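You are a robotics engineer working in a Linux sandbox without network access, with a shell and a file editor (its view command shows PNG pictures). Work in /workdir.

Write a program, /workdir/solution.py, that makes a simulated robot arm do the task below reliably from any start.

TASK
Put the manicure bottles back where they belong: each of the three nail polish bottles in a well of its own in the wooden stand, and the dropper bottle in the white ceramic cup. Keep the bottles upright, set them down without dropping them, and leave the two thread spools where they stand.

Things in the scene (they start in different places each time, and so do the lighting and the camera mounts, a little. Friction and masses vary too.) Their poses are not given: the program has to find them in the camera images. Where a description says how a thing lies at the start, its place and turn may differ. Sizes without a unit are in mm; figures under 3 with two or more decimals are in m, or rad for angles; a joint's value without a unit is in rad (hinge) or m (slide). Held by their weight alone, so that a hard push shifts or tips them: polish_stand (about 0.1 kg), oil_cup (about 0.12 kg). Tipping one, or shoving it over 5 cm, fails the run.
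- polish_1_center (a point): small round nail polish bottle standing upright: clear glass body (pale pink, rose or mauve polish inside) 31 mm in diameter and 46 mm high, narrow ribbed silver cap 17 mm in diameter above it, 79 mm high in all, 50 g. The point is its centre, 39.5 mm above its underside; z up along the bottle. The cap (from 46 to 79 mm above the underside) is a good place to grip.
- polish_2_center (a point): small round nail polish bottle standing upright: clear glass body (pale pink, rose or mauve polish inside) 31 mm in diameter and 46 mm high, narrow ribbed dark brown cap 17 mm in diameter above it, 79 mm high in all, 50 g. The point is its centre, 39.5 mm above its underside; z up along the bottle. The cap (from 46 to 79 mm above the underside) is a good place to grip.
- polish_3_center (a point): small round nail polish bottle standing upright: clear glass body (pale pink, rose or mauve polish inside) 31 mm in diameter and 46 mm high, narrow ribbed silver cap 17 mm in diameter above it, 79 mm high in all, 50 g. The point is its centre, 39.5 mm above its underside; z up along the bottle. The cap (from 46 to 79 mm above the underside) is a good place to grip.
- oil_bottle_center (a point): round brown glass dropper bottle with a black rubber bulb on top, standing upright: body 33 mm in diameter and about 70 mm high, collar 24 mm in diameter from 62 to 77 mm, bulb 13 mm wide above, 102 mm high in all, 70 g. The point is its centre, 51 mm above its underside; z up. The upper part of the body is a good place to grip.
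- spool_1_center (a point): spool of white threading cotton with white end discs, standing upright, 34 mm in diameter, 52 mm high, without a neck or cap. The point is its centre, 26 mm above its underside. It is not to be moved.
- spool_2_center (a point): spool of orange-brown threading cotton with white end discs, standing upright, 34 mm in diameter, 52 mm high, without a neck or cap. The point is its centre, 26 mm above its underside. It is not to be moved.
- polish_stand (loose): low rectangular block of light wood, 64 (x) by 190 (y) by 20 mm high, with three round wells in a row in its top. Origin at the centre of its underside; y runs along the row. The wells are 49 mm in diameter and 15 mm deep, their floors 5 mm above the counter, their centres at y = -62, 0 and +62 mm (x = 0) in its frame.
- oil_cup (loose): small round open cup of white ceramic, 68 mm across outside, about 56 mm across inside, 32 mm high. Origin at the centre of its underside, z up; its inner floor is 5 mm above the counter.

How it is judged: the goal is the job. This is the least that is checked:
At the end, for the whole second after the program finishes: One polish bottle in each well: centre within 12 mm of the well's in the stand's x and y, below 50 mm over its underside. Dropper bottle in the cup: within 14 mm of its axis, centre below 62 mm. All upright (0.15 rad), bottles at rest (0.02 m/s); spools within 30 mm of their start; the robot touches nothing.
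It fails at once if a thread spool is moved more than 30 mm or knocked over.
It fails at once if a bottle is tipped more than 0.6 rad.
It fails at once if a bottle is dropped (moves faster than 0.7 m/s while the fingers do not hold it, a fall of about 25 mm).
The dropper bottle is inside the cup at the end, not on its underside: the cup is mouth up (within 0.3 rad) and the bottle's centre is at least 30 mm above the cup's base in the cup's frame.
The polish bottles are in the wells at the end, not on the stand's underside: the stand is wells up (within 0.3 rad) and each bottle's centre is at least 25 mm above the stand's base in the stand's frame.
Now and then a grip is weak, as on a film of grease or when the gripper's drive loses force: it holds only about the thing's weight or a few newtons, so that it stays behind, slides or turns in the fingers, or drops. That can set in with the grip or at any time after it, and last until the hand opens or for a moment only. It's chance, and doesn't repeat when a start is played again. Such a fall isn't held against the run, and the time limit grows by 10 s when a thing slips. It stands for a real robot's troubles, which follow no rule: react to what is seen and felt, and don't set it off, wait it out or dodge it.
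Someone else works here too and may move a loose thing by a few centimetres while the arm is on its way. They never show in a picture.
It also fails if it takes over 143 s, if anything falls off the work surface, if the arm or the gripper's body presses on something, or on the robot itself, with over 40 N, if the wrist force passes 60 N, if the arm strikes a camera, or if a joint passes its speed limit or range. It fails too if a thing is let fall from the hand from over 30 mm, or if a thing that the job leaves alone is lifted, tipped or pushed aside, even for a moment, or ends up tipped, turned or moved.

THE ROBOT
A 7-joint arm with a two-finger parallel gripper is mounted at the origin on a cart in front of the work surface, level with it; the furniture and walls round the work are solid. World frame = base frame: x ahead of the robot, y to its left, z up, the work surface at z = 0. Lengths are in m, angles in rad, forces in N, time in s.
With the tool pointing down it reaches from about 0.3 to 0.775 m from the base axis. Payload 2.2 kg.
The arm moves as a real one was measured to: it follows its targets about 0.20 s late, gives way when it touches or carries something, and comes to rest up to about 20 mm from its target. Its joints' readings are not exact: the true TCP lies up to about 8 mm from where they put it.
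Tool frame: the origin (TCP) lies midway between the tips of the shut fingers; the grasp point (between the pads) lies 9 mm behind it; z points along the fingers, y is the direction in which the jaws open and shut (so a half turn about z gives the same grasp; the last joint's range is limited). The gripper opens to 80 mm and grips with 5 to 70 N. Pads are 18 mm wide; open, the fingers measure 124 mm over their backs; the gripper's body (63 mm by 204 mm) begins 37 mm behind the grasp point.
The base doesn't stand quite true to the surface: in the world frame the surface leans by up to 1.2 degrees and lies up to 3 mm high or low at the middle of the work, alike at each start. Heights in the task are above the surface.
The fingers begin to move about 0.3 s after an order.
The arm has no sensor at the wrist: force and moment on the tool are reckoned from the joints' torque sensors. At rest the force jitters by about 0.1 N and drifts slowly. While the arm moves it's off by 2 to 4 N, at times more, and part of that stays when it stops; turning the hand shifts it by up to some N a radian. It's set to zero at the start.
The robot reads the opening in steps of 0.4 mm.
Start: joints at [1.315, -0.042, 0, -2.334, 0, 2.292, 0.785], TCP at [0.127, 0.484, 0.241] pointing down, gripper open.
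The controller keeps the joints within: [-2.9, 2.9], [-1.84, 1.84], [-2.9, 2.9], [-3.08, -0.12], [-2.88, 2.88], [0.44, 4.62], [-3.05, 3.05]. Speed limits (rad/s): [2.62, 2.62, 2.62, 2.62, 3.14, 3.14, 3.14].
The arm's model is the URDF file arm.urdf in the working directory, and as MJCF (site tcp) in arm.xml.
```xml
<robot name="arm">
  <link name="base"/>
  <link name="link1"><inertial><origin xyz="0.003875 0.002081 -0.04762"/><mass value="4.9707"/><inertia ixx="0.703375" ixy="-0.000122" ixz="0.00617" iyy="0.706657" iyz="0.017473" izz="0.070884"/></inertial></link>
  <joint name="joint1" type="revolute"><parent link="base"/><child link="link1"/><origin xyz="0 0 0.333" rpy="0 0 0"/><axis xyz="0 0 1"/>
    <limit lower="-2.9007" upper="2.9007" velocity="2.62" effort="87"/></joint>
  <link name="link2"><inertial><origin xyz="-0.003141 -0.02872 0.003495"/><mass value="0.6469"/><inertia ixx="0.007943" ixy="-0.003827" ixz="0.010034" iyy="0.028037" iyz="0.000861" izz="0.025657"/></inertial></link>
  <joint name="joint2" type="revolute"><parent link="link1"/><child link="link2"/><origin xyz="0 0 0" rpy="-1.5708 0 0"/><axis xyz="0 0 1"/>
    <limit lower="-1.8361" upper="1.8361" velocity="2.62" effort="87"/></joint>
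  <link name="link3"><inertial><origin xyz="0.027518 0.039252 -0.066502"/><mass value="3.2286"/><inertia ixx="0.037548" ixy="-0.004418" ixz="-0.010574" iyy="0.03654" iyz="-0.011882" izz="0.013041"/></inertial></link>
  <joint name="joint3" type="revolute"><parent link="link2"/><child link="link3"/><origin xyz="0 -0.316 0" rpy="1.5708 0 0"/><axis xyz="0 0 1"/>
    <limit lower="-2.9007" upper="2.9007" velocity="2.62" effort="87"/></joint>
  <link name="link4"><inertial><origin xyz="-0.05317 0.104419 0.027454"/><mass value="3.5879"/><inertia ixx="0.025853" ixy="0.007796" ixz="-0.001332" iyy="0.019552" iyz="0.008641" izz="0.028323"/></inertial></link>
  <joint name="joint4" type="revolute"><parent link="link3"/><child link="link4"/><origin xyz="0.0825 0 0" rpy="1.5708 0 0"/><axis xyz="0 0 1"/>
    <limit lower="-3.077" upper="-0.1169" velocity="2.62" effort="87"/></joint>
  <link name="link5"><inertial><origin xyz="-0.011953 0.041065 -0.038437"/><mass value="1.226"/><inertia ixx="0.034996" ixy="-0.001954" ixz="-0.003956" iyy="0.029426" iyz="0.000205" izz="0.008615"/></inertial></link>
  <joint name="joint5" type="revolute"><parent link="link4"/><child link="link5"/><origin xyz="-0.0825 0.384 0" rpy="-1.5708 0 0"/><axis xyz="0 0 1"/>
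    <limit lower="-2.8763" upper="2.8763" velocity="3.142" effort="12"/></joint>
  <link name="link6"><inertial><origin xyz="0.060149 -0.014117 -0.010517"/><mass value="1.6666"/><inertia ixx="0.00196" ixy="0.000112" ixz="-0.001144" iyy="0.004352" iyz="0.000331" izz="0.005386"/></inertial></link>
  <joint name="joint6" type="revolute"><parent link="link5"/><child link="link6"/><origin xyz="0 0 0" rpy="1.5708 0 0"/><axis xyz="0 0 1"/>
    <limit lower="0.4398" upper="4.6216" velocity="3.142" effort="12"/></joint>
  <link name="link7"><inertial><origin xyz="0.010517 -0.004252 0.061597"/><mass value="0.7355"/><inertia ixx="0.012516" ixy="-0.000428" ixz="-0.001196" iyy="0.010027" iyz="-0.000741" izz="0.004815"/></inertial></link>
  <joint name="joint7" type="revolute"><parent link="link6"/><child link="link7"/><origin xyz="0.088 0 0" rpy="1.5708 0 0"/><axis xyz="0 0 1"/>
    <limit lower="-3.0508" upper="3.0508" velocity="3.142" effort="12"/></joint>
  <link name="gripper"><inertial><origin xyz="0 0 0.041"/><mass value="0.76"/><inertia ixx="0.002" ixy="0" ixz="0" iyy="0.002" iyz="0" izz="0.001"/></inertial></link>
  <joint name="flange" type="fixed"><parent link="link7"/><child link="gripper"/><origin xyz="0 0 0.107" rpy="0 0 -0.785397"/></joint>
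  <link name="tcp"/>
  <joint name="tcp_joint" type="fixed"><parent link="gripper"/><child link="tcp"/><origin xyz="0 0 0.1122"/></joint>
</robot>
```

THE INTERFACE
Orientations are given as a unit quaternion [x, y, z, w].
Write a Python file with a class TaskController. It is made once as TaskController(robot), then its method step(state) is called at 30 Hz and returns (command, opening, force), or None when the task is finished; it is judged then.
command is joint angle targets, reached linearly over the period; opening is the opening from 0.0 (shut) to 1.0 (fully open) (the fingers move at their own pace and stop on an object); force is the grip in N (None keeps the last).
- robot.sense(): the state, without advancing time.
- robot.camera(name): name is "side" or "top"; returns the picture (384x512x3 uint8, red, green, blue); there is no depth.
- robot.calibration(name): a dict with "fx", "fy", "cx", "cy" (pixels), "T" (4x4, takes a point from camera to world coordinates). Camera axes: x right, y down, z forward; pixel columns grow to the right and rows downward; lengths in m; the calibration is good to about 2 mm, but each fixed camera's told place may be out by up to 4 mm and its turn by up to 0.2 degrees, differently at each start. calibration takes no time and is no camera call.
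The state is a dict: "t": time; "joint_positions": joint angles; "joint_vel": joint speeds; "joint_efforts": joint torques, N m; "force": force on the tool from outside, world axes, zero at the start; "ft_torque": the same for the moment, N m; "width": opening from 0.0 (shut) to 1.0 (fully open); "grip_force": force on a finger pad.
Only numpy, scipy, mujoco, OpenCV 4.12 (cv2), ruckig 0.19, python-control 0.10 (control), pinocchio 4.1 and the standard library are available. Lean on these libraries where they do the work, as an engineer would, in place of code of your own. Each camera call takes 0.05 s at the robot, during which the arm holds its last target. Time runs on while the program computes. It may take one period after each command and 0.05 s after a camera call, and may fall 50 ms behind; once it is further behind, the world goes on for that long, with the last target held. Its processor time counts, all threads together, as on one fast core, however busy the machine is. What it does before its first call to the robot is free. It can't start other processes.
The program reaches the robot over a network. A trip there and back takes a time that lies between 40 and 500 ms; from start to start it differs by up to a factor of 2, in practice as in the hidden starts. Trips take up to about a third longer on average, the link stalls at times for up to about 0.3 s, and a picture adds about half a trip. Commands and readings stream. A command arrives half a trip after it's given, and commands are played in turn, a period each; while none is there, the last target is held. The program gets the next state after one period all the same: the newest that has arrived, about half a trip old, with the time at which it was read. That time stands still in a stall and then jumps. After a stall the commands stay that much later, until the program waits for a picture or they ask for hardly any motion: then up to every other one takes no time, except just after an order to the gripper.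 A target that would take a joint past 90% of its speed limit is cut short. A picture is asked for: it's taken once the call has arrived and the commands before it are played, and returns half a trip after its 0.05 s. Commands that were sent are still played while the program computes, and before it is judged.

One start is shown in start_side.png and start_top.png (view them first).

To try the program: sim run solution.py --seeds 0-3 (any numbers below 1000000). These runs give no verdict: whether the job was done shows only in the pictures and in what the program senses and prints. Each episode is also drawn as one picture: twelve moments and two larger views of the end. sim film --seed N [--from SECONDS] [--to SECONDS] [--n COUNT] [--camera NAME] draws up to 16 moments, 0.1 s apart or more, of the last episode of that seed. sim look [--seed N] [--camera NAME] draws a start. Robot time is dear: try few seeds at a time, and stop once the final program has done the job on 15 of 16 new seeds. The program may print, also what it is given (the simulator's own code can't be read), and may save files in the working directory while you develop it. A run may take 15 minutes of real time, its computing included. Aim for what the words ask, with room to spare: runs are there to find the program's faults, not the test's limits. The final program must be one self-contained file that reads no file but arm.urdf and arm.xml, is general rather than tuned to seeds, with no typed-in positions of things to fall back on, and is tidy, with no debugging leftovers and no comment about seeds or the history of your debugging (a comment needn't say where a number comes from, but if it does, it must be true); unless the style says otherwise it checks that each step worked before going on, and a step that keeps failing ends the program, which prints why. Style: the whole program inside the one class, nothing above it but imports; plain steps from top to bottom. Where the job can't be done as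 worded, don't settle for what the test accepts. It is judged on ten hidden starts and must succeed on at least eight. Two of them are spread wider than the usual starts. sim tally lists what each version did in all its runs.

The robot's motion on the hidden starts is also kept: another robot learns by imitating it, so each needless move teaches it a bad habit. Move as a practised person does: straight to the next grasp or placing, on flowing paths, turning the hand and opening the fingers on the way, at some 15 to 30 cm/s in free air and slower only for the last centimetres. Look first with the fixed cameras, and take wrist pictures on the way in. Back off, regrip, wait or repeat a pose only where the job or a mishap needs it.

View /workdir/start_side.png

View /workdir/start_top.png

```bash
cd /workdir; ls -la; cat arm.xml; sim --help; sim run --help; sim look --help; sim film --help; nproc; python -V
```

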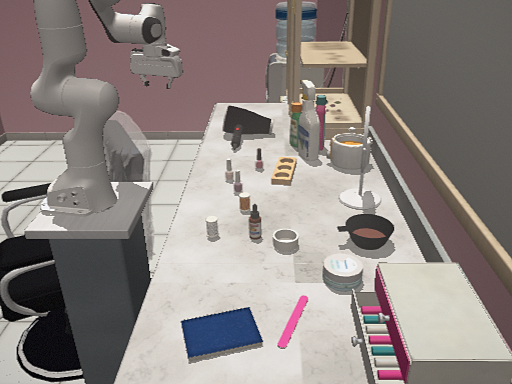

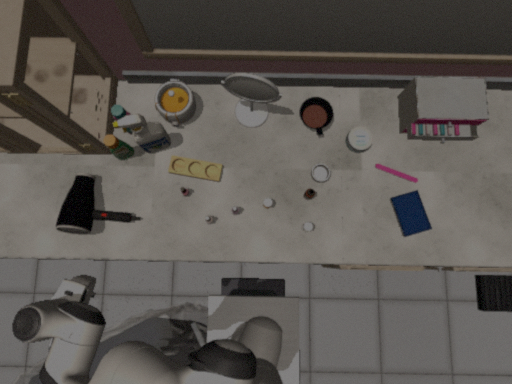

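```text
total 604
drwxr-xr-x  3 agent agent   4096 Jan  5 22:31 .
drwxr-xr-x 23 root  root    4096 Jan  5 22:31 ..
-rw-r--r--  1 agent agent   3568 Jan  1  1970 arm.urdf
-rw-r--r--  1 agent agent   2539 Jan  1  1970 arm.xml
drwxr-xr-x  2 agent agent   4096 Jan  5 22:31 pics
-rw-r--r--  1 agent agent 298918 Jan  1  1970 start_side.png
-rw-r--r--  1 agent agent 296017 Jan  1  1970 start_top.png
<mujoco model="arm">
  <compiler angle="radian" eulerseq="XYZ"/>
  <worldbody>
    <body name="link1" pos="0 0 0.333" euler="0 0 0">
      <joint name="joint1" axis="0 0 1" range="-2.9007 2.9007" armature="0.159"/>
      <inertial pos="0.003875 0.002081 -0.04762" mass="4.9707" fullinertia="0.703375 0.706657 0.070884 -0.000122 0.00617 0.017473"/>
      <body name="link2" pos="0 0 0" euler="-1.5708 0 0">
        <joint name="joint2" axis="0 0 1" range="-1.8361 1.8361" armature="0.119"/>
        <inertial pos="-0.003141 -0.02872 0.003495" mass="0.6469" fullinertia="0.007943 0.028037 0.025657 -0.003827 0.010034 0.000861"/>
        <body name="link3" pos="0 -0.316 0" euler="1.5708 0 0">
          <joint name="joint3" axis="0 0 1" range="-2.9007 2.9007" armature="0.101"/>
          <inertial pos="0.027518 0.039252 -0.066502" mass="3.2286" fullinertia="0.037548 0.03654 0.013041 -0.004418 -0.010574 -0.011882"/>
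          <body name="link4" pos="0.0825 0 0" euler="1.5708 0 0">
            <joint name="joint4" axis="0 0 1" range="-3.077 -0.1169" armature="0.0946"/>
            <inertial pos="-0.05317 0.104419 0.027454" mass="3.5879" fullinertia="0.025853 0.019552 0.028323 0.007796 -0.001332 0.008641"/>
            <body name="link5" pos="-0.0825 0.384 0" euler="-1.5708 0 0">
              <joint name="joint5" axis="0 0 1" range="-2.8763 2.8763" armature="0.0529"/>
              <inertial pos="-0.011953 0.041065 -0.038437" mass="1.226" fullinertia="0.034996 0.029426 0.008615 -0.001954 -0.003956 0.000205"/>
              <body name="link6" pos="0 0 0" euler="1.5708 0 0">
                <joint name="joint6" axis="0 0 1" range="0.4398 4.6216" armature="0.0323"/>
                <inertial pos="0.060149 -0.014117 -0.010517" mass="1.6666" fullinertia="0.00196 0.004352 0.005386 0.000112 -0.001144 0.000331"/>
                <body name="link7" pos="0.088 0 0" euler="1.5708 0 0">
                  <joint name="joint7" axis="0 0 1" range="-3.0508 3.0508" armature="0.027"/>
                  <inertial pos="0.010517 -0.004252 0.061597" mass="0.7355" fullinertia="0.012516 0.010027 0.004815 -0.000428 -0.001196 -0.000741"/>
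                  <body name="gripper" pos="0 0 0.107" euler="0 0 -0.785397">
                    <inertial pos="0 0 0.041" mass="0.76" diaginertia="0.002 0.002 0.001"/>
                    <site name="tcp" pos="0 0 0.1122"/>
                  </body>
                </body>
              </body>
            </body>
          </body>
        </body>
      </body>
    </body>
  </worldbody>
</mujoco>usage: sim [-h] {run,look,film,tally} ...

positional arguments:
  {run,look,film,tally}

options:
  -h, --help            show this help message and exit
usage: sim run [-h] [--seeds SEEDS] [--film] program

positional arguments:
  program

options:
  -h, --help     show this help message and exit
  --seeds SEEDS
  --film
usage: sim look [-h] [--seed SEED] [--camera CAMERA]

options:
  -h, --help       show this help message and exit
  --seed SEED
  --camera CAMERA
usage: sim film [-h] [--seed SEED] [--from START] [--to STOP] [--n N]
                [--camera CAMERA]

options:
  -h, --help       show this help message and exit
  --seed SEED
  --from START
  --to STOP
  --n N
  --camera CAMERA
4
Python 3.13.15
```

```bash
cd /workdir; for s in 0 1 2; do time sim look --seed $s; done; sim look --seed 3 --camera top; ls -la pics; sim tally; python -c "
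import cv2,glob
for f in glob.glob('pics/*'): print(f,cv2.imread(f).shape)"; pip list 2>/dev/null
```

```text
picture: /workdir/pics/look_1.png
picture: /workdir/pics/look_2.png
picture: /workdir/pics/look_3.png
picture: /workdir/pics/look_4.png
total 1172
drwxr-xr-x 2 agent agent   4096 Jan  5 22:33 .
drwxr-xr-x 3 agent agent   4096 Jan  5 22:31 ..
-rw-r--r-- 1 agent agent 294327 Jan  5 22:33 look_1.png
-rw-r--r-- 1 agent agent 301978 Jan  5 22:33 look_2.png
-rw-r--r-- 1 agent agent 302009 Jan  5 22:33 look_3.png
-rw-r--r-- 1 agent agent 288131 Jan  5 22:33 look_4.png
no runs yet
pics/look_4.png (384, 512, 3)
pics/look_3.png (384, 512, 3)
pics/look_1.png (384, 512, 3)
pics/look_2.png (384, 512, 3)

real	0m6.398s
user	0m0.050s
sys	0m0.004s

real	0m3.634s
user	0m0.046s
sys	0m0.013s

real	0m3.483s
user	0m0.042s
sys	0m0.008s
```

```bash
cd /workdir; mkdir -p looks data; for s in $(seq 0 15); do for c in side top; do f=$(sim look --seed $s --camera $c | cut -d' ' -f2); mv $f looks/${c}_$s.png; done; done
python -c "
import cv2,numpy as np
for c,(x0,x1,y0,y1) in dict(side=(150,400,100,320),top=(130,400,90,280)).items():
    ims=[cv2.resize(cv2.imread(f'looks/{c}_{s}.png')[y0:y1,x0:x1],None,fx=1.8,fy=1.8,interpolation=cv2.INTER_CUBIC) for s in range(16)]
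    cv2.imwrite(f'm_{c}.png',np.vstack([np.hstack(ims[i:i+4]) for i in range(0,16,4)]))
"
```

View /workdir/m_side.png

View /workdir/m_top.png

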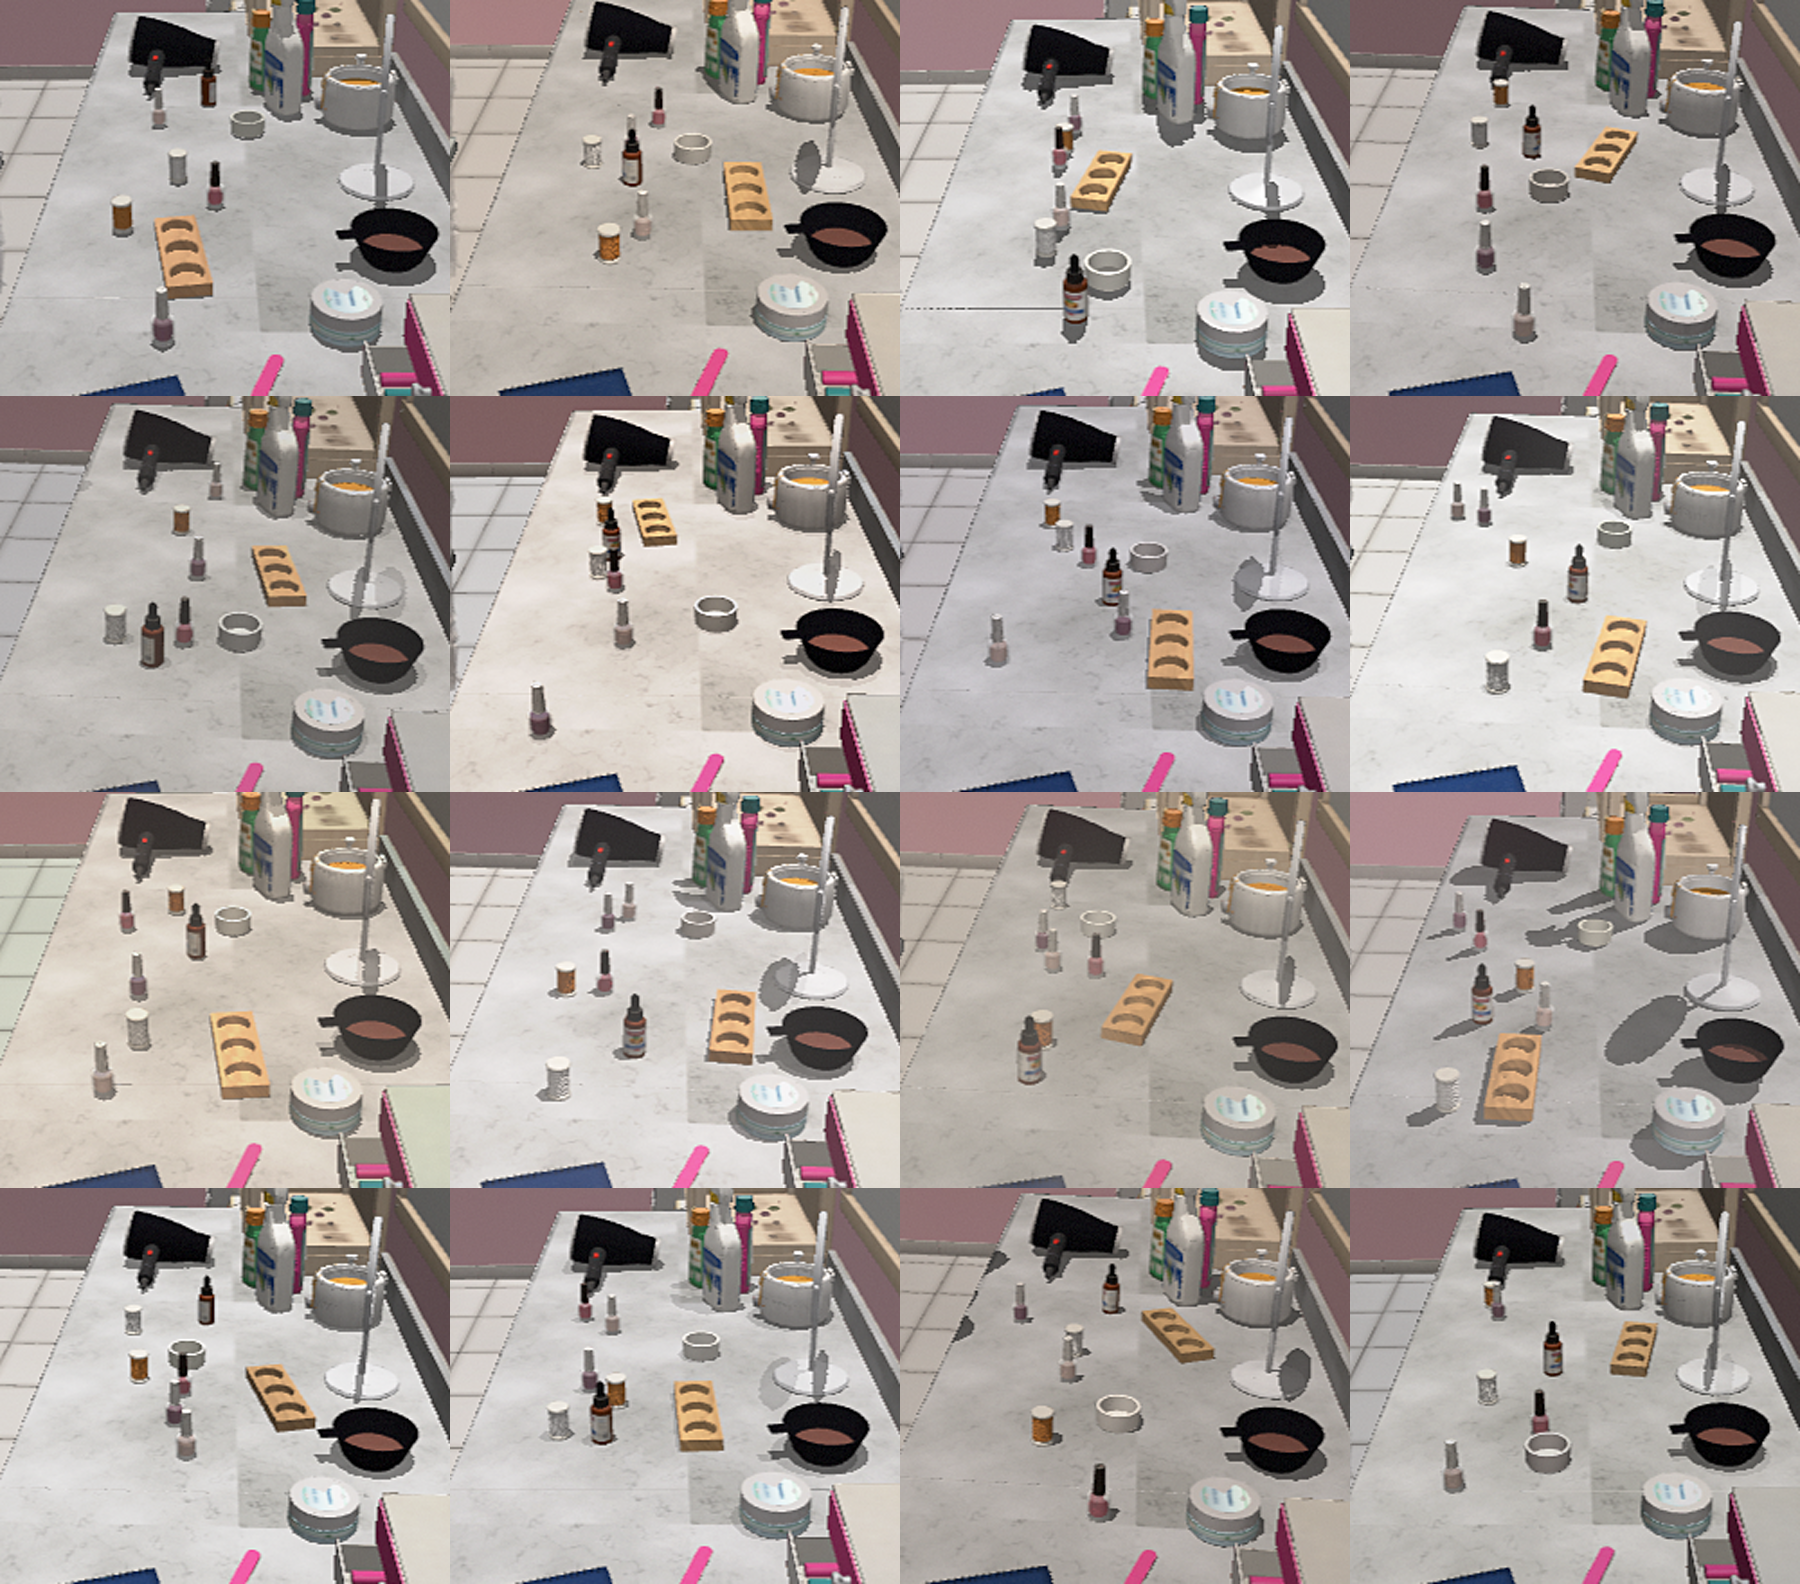

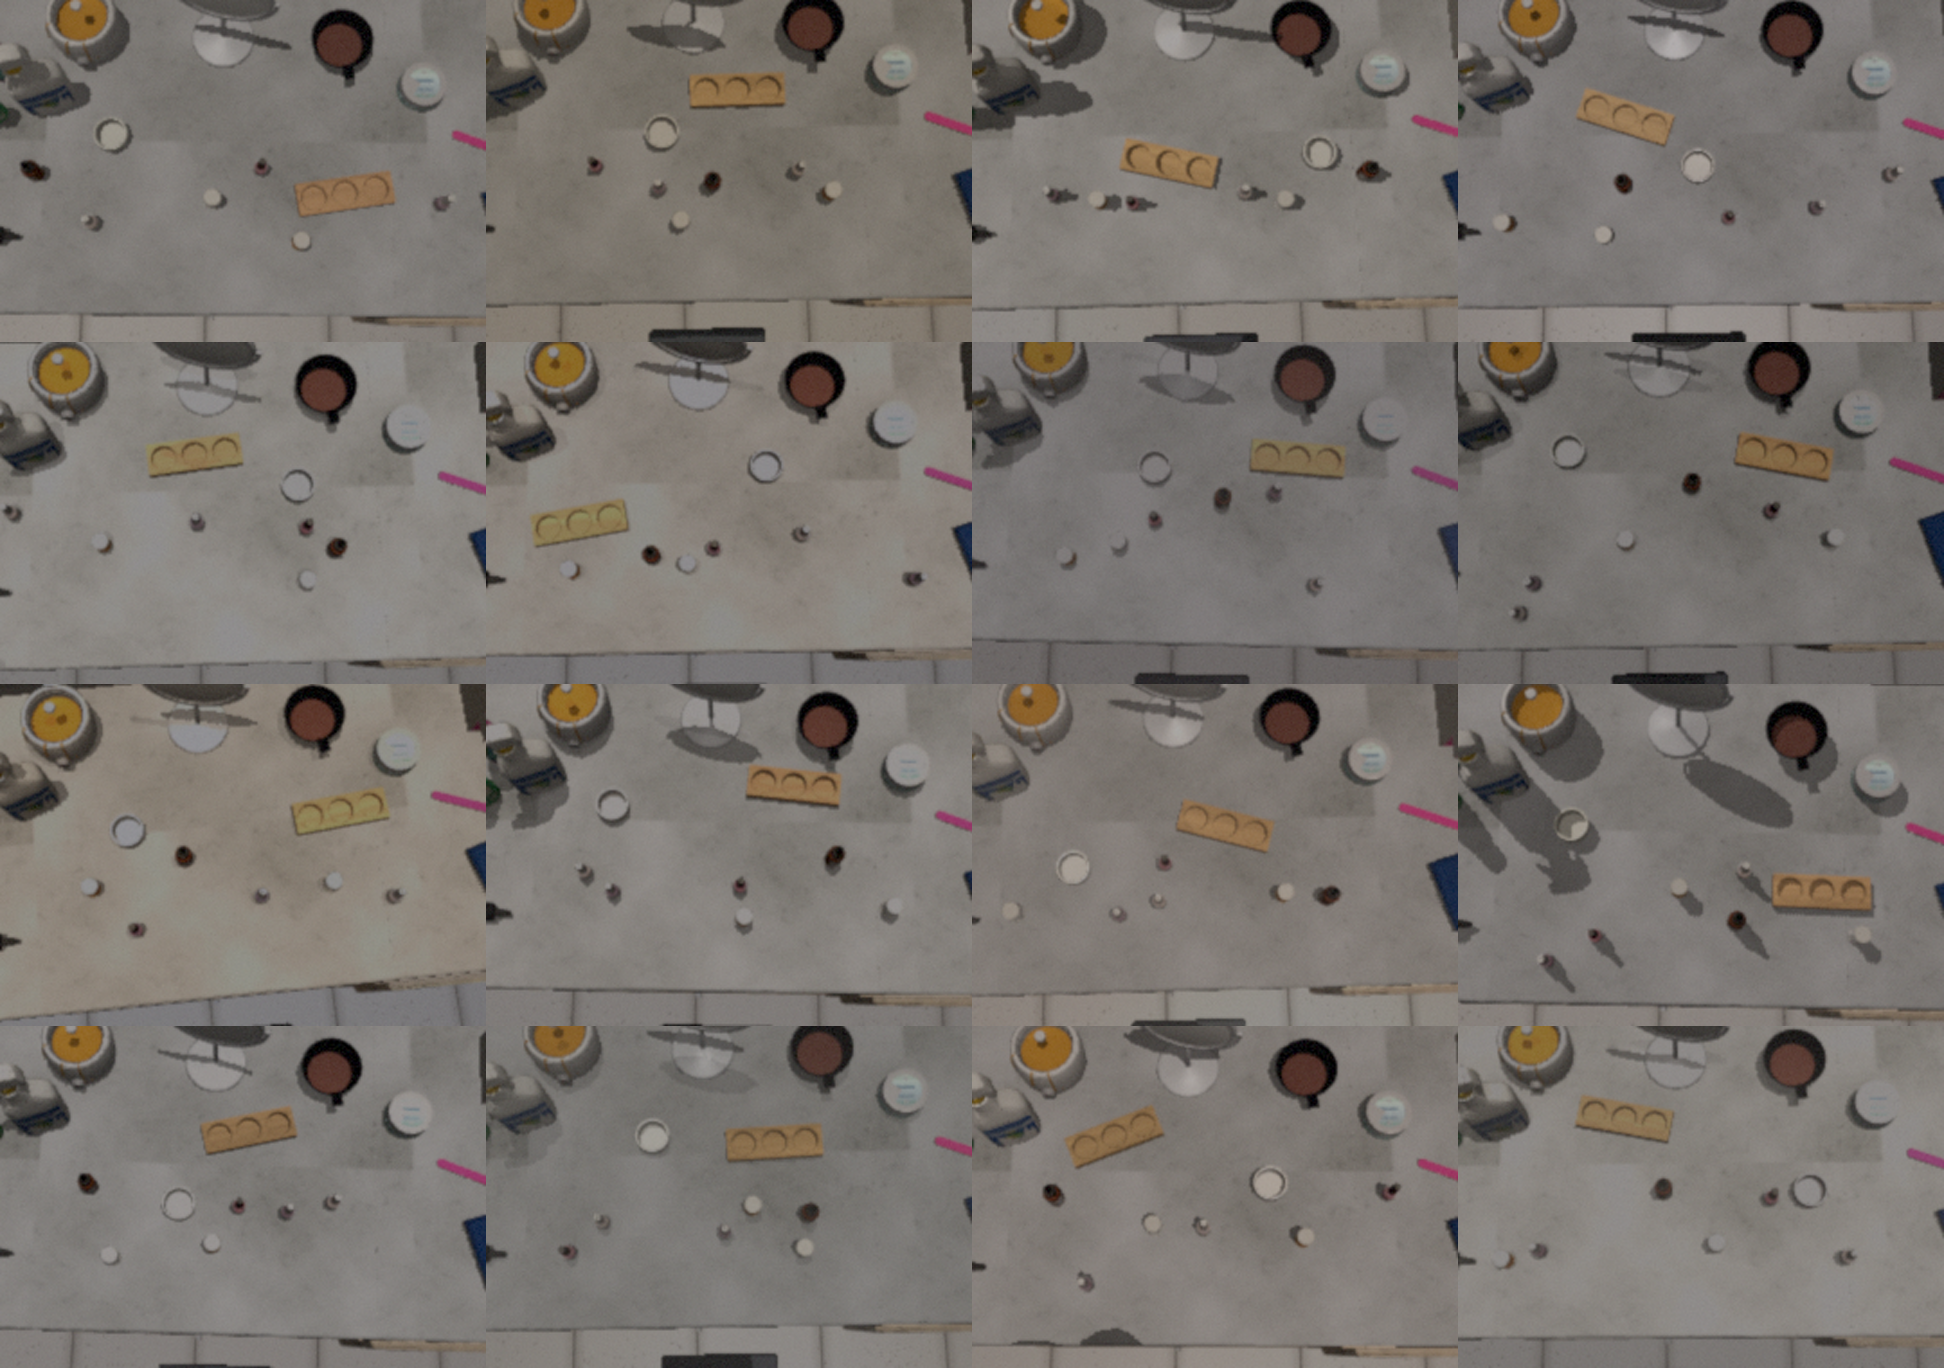

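```bash
cd /workdir; cat > snap.py <<'E'
import numpy as np, pickle, glob, time, os
class TaskController:
    def __init__(s, robot): s.r=robot
    def step(s, st):
        d={}; ts=[st['t']]
        for c in ('side','top'):
            d[c]=s.r.camera(c); d['cal_'+c]=s.r.calibration(c); ts.append(s.r.sense()['t'])
        pickle.dump(d,open(f'/workdir/data/snap_{time.time_ns()}.pkl','wb'))
        print(ts, os.getcwd())
        return None
E
time sim run snap.py --seeds 0-15 | tail -30; ls data
cat > name.py <<'E'
import pickle,glob,cv2,numpy as np,os
for f in glob.glob('data/snap_*.pkl'):
    d=pickle.load(open(f,'rb'))
    e=[np.abs(cv2.imread(f'looks/side_{s}.png')[...,::-1].astype(float)-d['side']).mean() for s in range(16)]
    s=int(np.argmin(e)); print(s,min(e)); os.rename(f,f'data/s{s}.pkl')
np.set_printoptions(precision=3,suppress=True)
for s in range(4):
    d=pickle.load(open(f'data/s{s}.pkl','rb')); print(d['cal_side'],d['cal_top'])
E
python name.py
```

```text
    [0.0, 0.15, 0.3333] /workdir
seed 9: ran (1.64 s)
  peaks (forces smoothed over 0.04 s; joint_speed as a share of its limit): {'wrist_N': 0.03, 'joint_speed': 0.0}
  printed:
    [0.0, 0.125, 0.3083] /workdir
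seed 10: ran (1.81 s)
  peaks (forces smoothed over 0.04 s; joint_speed as a share of its limit): {'wrist_N': 0.03, 'joint_speed': 0.0}
  printed:
    [0.0, 0.1833, 0.4333] /workdir
seed 11: ran (1.67 s)
  peaks (forces smoothed over 0.04 s; joint_speed as a share of its limit): {'wrist_N': 0.03, 'joint_speed': 0.0}
  printed:
    [0.0, 0.1417, 0.325] /workdir
seed 12: ran (1.71 s)
  peaks (forces smoothed over 0.04 s; joint_speed as a share of its limit): {'wrist_N': 0.03, 'joint_speed': 0.0}
  printed:
    [0.0, 0.1333, 0.3583] /workdir
seed 13: ran (1.67 s)
  peaks (forces smoothed over 0.04 s; joint_speed as a share of its limit): {'wrist_N': 0.03, 'joint_speed': 0.0}
  printed:
    [0.0, 0.125, 0.325] /workdir
seed 14: ran (1.7 s)
  peaks (forces smoothed over 0.04 s; joint_speed as a share of its limit): {'wrist_N': 0.03, 'joint_speed': 0.0}
  printed:
    [0.0, 0.15, 0.3583] /workdir
seed 15: ran (1.7 s)
  peaks (forces smoothed over 0.04 s; joint_speed as a share of its limit): {'wrist_N': 0.03, 'joint_speed': 0.0}
  printed:
    [0.0, 0.15, 0.3583] /workdir
16 run
snap_1799188521881465056.pkl
snap_1799188522028399162.pkl
snap_1799188522054043333.pkl
snap_1799188522186710981.pkl
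snap_1799188527239509505.pkl
snap_1799188527348803559.pkl
snap_1799188527481972353.pkl
snap_1799188528900249173.pkl
snap_1799188532503903565.pkl
snap_1799188532656009943.pkl
snap_1799188532763986111.pkl
snap_1799188534165241878.pkl
snap_1799188536975324918.pkl
snap_1799188537451983132.pkl
snap_1799188538207718277.pkl
snap_1799188539108792264.pkl
15 1.3664042154947917
4 1.297700670030382
10 1.2072330050998263
5 1.2955491807725694
1 1.274354722764757
14 1.3098992241753473
13 1.2544318305121527
12 1.264253404405382
8 1.2319302029079862
2 1.2464769151475694
0 1.294737074110243
3 1.3268703884548612
7 1.1599527994791667
9 1.1658189561631944
6 1.3302052815755208
11 1.250947740342882
{'fx': 469.2177024104328, 'fy': 469.2177024104328, 'cx': 255.8955753001009, 'cy': 186.42724653847705, 'T': array([[ 0.999, -0.012, -0.029,  0.554],
       [ 0.021, -0.444,  0.896, -1.271],
       [-0.024, -0.896, -0.443,  0.692],
       [ 0.   ,  0.   ,  0.   ,  1.   ]])} {'fx': 382.6166789546107, 'fy': 382.6166789546107, 'cx': 252.76603450448656, 'cy': 187.18542762157858, 'T': array([[ 0.004, -0.983,  0.183,  0.29 ],
       [-1.   , -0.006, -0.013,  0.039],
       [ 0.014, -0.183, -0.983,  1.352],
       [ 0.   ,  0.   ,  0.   ,  1.   ]])}
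{'fx': 469.2177024104328, 'fy': 469.2177024104328, 'cx': 255.8955753001009, 'cy': 186.42724653847705, 'T': array([[ 0.999,  0.005, -0.041,  0.572],
       [ 0.039, -0.47 ,  0.882, -1.266],
       [-0.015, -0.883, -0.47 ,  0.714],
       [ 0.   ,  0.   ,  0.   ,  1.   ]])} {'fx': 382.6166789546107, 'fy': 382.6166789546107, 'cx': 252.76603450448656, 'cy': 187.18542762157858, 'T': array([[-0.019, -0.987,  0.158,  0.292],
       [-1.   ,  0.016, -0.019,  0.028],
       [ 0.016, -0.159, -0.987,  1.349],
       [ 0.   ,  0.   ,  0.   ,  1.   ]])}
{'fx': 469.2177024104328, 'fy': 469.2177024104328, 'cx': 255.8955753001009, 'cy': 186.42724653847705, 'T': array([[ 0.999, -0.007, -0.033,  0.576],
       [ 0.027, -0.441,  0.897, -1.272],
       [-0.02 , -0.898, -0.44 ,  0.709],
       [ 0.   ,  0.   ,  0.   ,  1.   ]])} {'fx': 382.6166789546107, 'fy': 382.6166789546107, 'cx': 252.76603450448656, 'cy': 187.18542762157858, 'T': array([[-0.029, -0.984,  0.177,  0.277],
       [-1.   ,  0.028, -0.009,  0.021],
       [ 0.004, -0.177, -0.984,  1.376],
       [ 0.   ,  0.   ,  0.   ,  1.   ]])}
{'fx': 469.2177024104328, 'fy': 469.2177024104328, 'cx': 255.8955753001009, 'cy': 186.42724653847705, 'T': array([[ 0.999,  0.032, -0.019,  0.554],
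       [ 0.031, -0.454,  0.89 , -1.275],
       [ 0.02 , -0.89 , -0.455,  0.706],
       [ 0.   ,  0.   ,  0.   ,  1.   ]])} {'fx': 382.6166789546107, 'fy': 382.6166789546107, 'cx': 252.76603450448656, 'cy': 187.18542762157858, 'T': array([[-0.012, -0.986,  0.166,  0.293],
       [-1.   ,  0.011, -0.007,  0.021],
       [ 0.005, -0.166, -0.986,  1.372],
       [ 0.   ,  0.   ,  0.   ,  1.   ]])}

real	0m22.329s
user	0m0.050s
sys	0m0.005s
```

```bash
cd /workdir; cat > probe.py <<'E'
import numpy as np, pickle, time, mujoco
from scipy.spatial.transform import Rotation as Ro
class TaskController:
    def __init__(s, robot):
        s.r=robot; s.m=mujoco.MjModel.from_xml_path('arm.xml'); s.d=mujoco.MjData(s.m); s.g=None; s.log=[]; s.pics=[]
    def fk(s,q):
        s.d.qpos[:]=q; mujoco.mj_kinematics(s.m,s.d); mujoco.mj_comPos(s.m,s.d); return s.d.site_xpos[0].copy(), s.d.site_xmat[0].reshape(3,3).copy()
    def ik(s,p,R,q):
        q=q.copy(); J=np.zeros((6,7))
        for i in range(4):
            pp,RR=s.fk(q); mujoco.mj_jacSite(s.m,s.d,J[:3],J[3:],0)
            e=np.r_[p-pp,Ro.from_matrix(R@RR.T).as_rotvec()]; k=[0,1,3,4,5,6]
            q[k]+=np.linalg.solve(J[:,k],e)
        return q
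    def run(s):
        s.q=np.array(s.st['joint_positions']); p,R=s.fk(s.q); yaw=np.arctan2(R[1,0],R[0,0]); print(p,R,yaw)
        for P,Y,w in [((.38,.28,.2),1.57,.6),((.42,.15,.15),1.57,.6),((.55,0,.15),1.57,.2),((.42,-.25,.15),1.57,.6),((.36,-.05,.15),0.9,.6),((.5,-.1,.15),0,.6),((.42,.15,.15),1.57,.6)]:
            P=np.array(P); n=45
            for i in range(n+40):
                u=min(1,(i+1)/n); u=u**3*(10-15*u+6*u*u); y=yaw+(Y-yaw)*u
                s.q=s.ik(p+(P-p)*u,Ro.from_euler('xz',[np.pi,y]).as_matrix(),s.q); yield s.q,w,20
            p,yaw=P,Y
            d={}
            for c in ('side','top'):
                d[c]=s.r.camera(c); d['cal_'+c]=s.r.calibration(c)
            d['st']=s.r.sense(); d['cmd']=s.q; s.pics.append(d)
            print(np.round((s.fk(d['st']['joint_positions'])[0]-P)*1000,1), np.round(d['st']['joint_positions']-s.q,4), np.round(d['st']['force'],1))
        pickle.dump((s.log,s.pics),open(f'data/probe_{time.time_ns()}.pkl','wb'))
    def step(s,st):
        s.st=st
        if s.g is None: s.g=s.run()
        o=next(s.g,None); s.log.append((st,o)); return o
E
for s in 0 1; do sim run probe.py --seeds $s; mv data/probe_*.pkl data/p$s.pkl; done
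python -c "
import pickle,cv2,numpy as np
log,pics=pickle.load(open('data/p0.pkl','rb'))
cv2.imwrite('a.png',np.vstack([np.hstack([p[c][...,::-1] for p in pics[i:i+3]]) for i in (0,3) for c in ('side','top')]))
"
```

View /workdir/a.png

```text
seed 0: ran (24.06 s)
  peaks (forces smoothed over 0.04 s; joint_speed as a share of its limit): {'wrist_N': 1.44, 'joint_speed': 0.42}
  printed:
    [0.12596101 0.4816604  0.23806867] [[ 2.53016747e-01  9.67460156e-01 -1.83610786e-03]
     [ 9.67434770e-01 -2.53023409e-01 -7.00854416e-03]
     [-7.24506550e-03 -3.03554238e-06 -9.99973754e-01]] 1.3149922650936188
    [-6.5 -6.1 -3.5] [ 0.0085 -0.0091 -0.0109 -0.017   0.     -0.0107  0.0139] [-1.1  1.3 -1.8]
    [-3.  -0.6 -1.5] [ 0.0119  0.0031 -0.0109  0.0052  0.     -0.023   0.016 ] [-2.5  0.5 -0.7]
    [-5.4 -0.2 -4.5] [ 0.011  -0.0054 -0.0108 -0.0244  0.0001  0.0236  0.0155] [-3.2 -0.2  0.8]
    [ 0.8 -0.6 -7.7] [ 0.01    0.0286 -0.0098  0.0212  0.     -0.0187  0.0154] [-1.5  1.4 -0.6]
    [-0.8 -1.5 -5.5] [-0.0075  0.0269  0.0035  0.0167 -0.     -0.0187 -0.0164] [ 2. -1. -1.]
    [-4.9  3.  -4.5] [ 0.0046 -0.0042 -0.0006 -0.0229  0.      0.0226 -0.0118] [ 4.1 -5.  -0.1]
    [ 0.   1.1 -7. ] [-0.0057  0.0277  0.0079  0.0192  0.     -0.0186  0.0166] [-1.7  1.  -0.1]
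seed 0 drawn, picture: /workdir/pics/film_17_0.png
1 run
seed 1: ran (24.57 s)
  peaks (forces smoothed over 0.04 s; joint_speed as a share of its limit): {'wrist_N': 1.45, 'joint_speed': 0.42}
  printed:
    [0.12596202 0.48166062 0.23806491] [[ 2.53008972e-01  9.67462189e-01 -1.83654360e-03]
     [ 9.67436835e-01 -2.53015637e-01 -7.00406570e-03]
     [-7.24084299e-03 -4.64847065e-06 -9.99973785e-01]] 1.3150003101906906
    [-6.5 -6.  -3.5] [ 0.0089 -0.0091 -0.0112 -0.0169  0.     -0.0107  0.014 ] [0.1 1.4 0.1]
    [-3.  -0.7 -1.5] [ 0.0121  0.0031 -0.0112  0.0052  0.     -0.023   0.016 ] [0.5 2.4 1.2]
    [-5.4 -0.1 -4.5] [ 0.0114 -0.0054 -0.0111 -0.0245  0.      0.0236  0.0155] [-0.6  1.6  0.6]
    [ 0.8 -0.6 -7.7] [ 0.0099  0.0286 -0.0097  0.0212  0.     -0.0187  0.0154] [ 1.1  0.2 -0.2]
    [-0.8 -1.5 -5.5] [-0.0075  0.0269  0.0035  0.0167 -0.     -0.0187 -0.0164] [-0.9 -1.3 -0.6]
    [-4.9  3.  -4.5] [ 0.0046 -0.0044 -0.0005 -0.0231  0.      0.0226 -0.0118] [-4.7 -0.1 -0.2]
    [-0.   1.2 -7.1] [-0.0048  0.0278  0.0073  0.0193  0.     -0.0186  0.0168] [1.1 1.  0. ]
seed 1 drawn, picture: /workdir/pics/film_18_1.png
1 run
```

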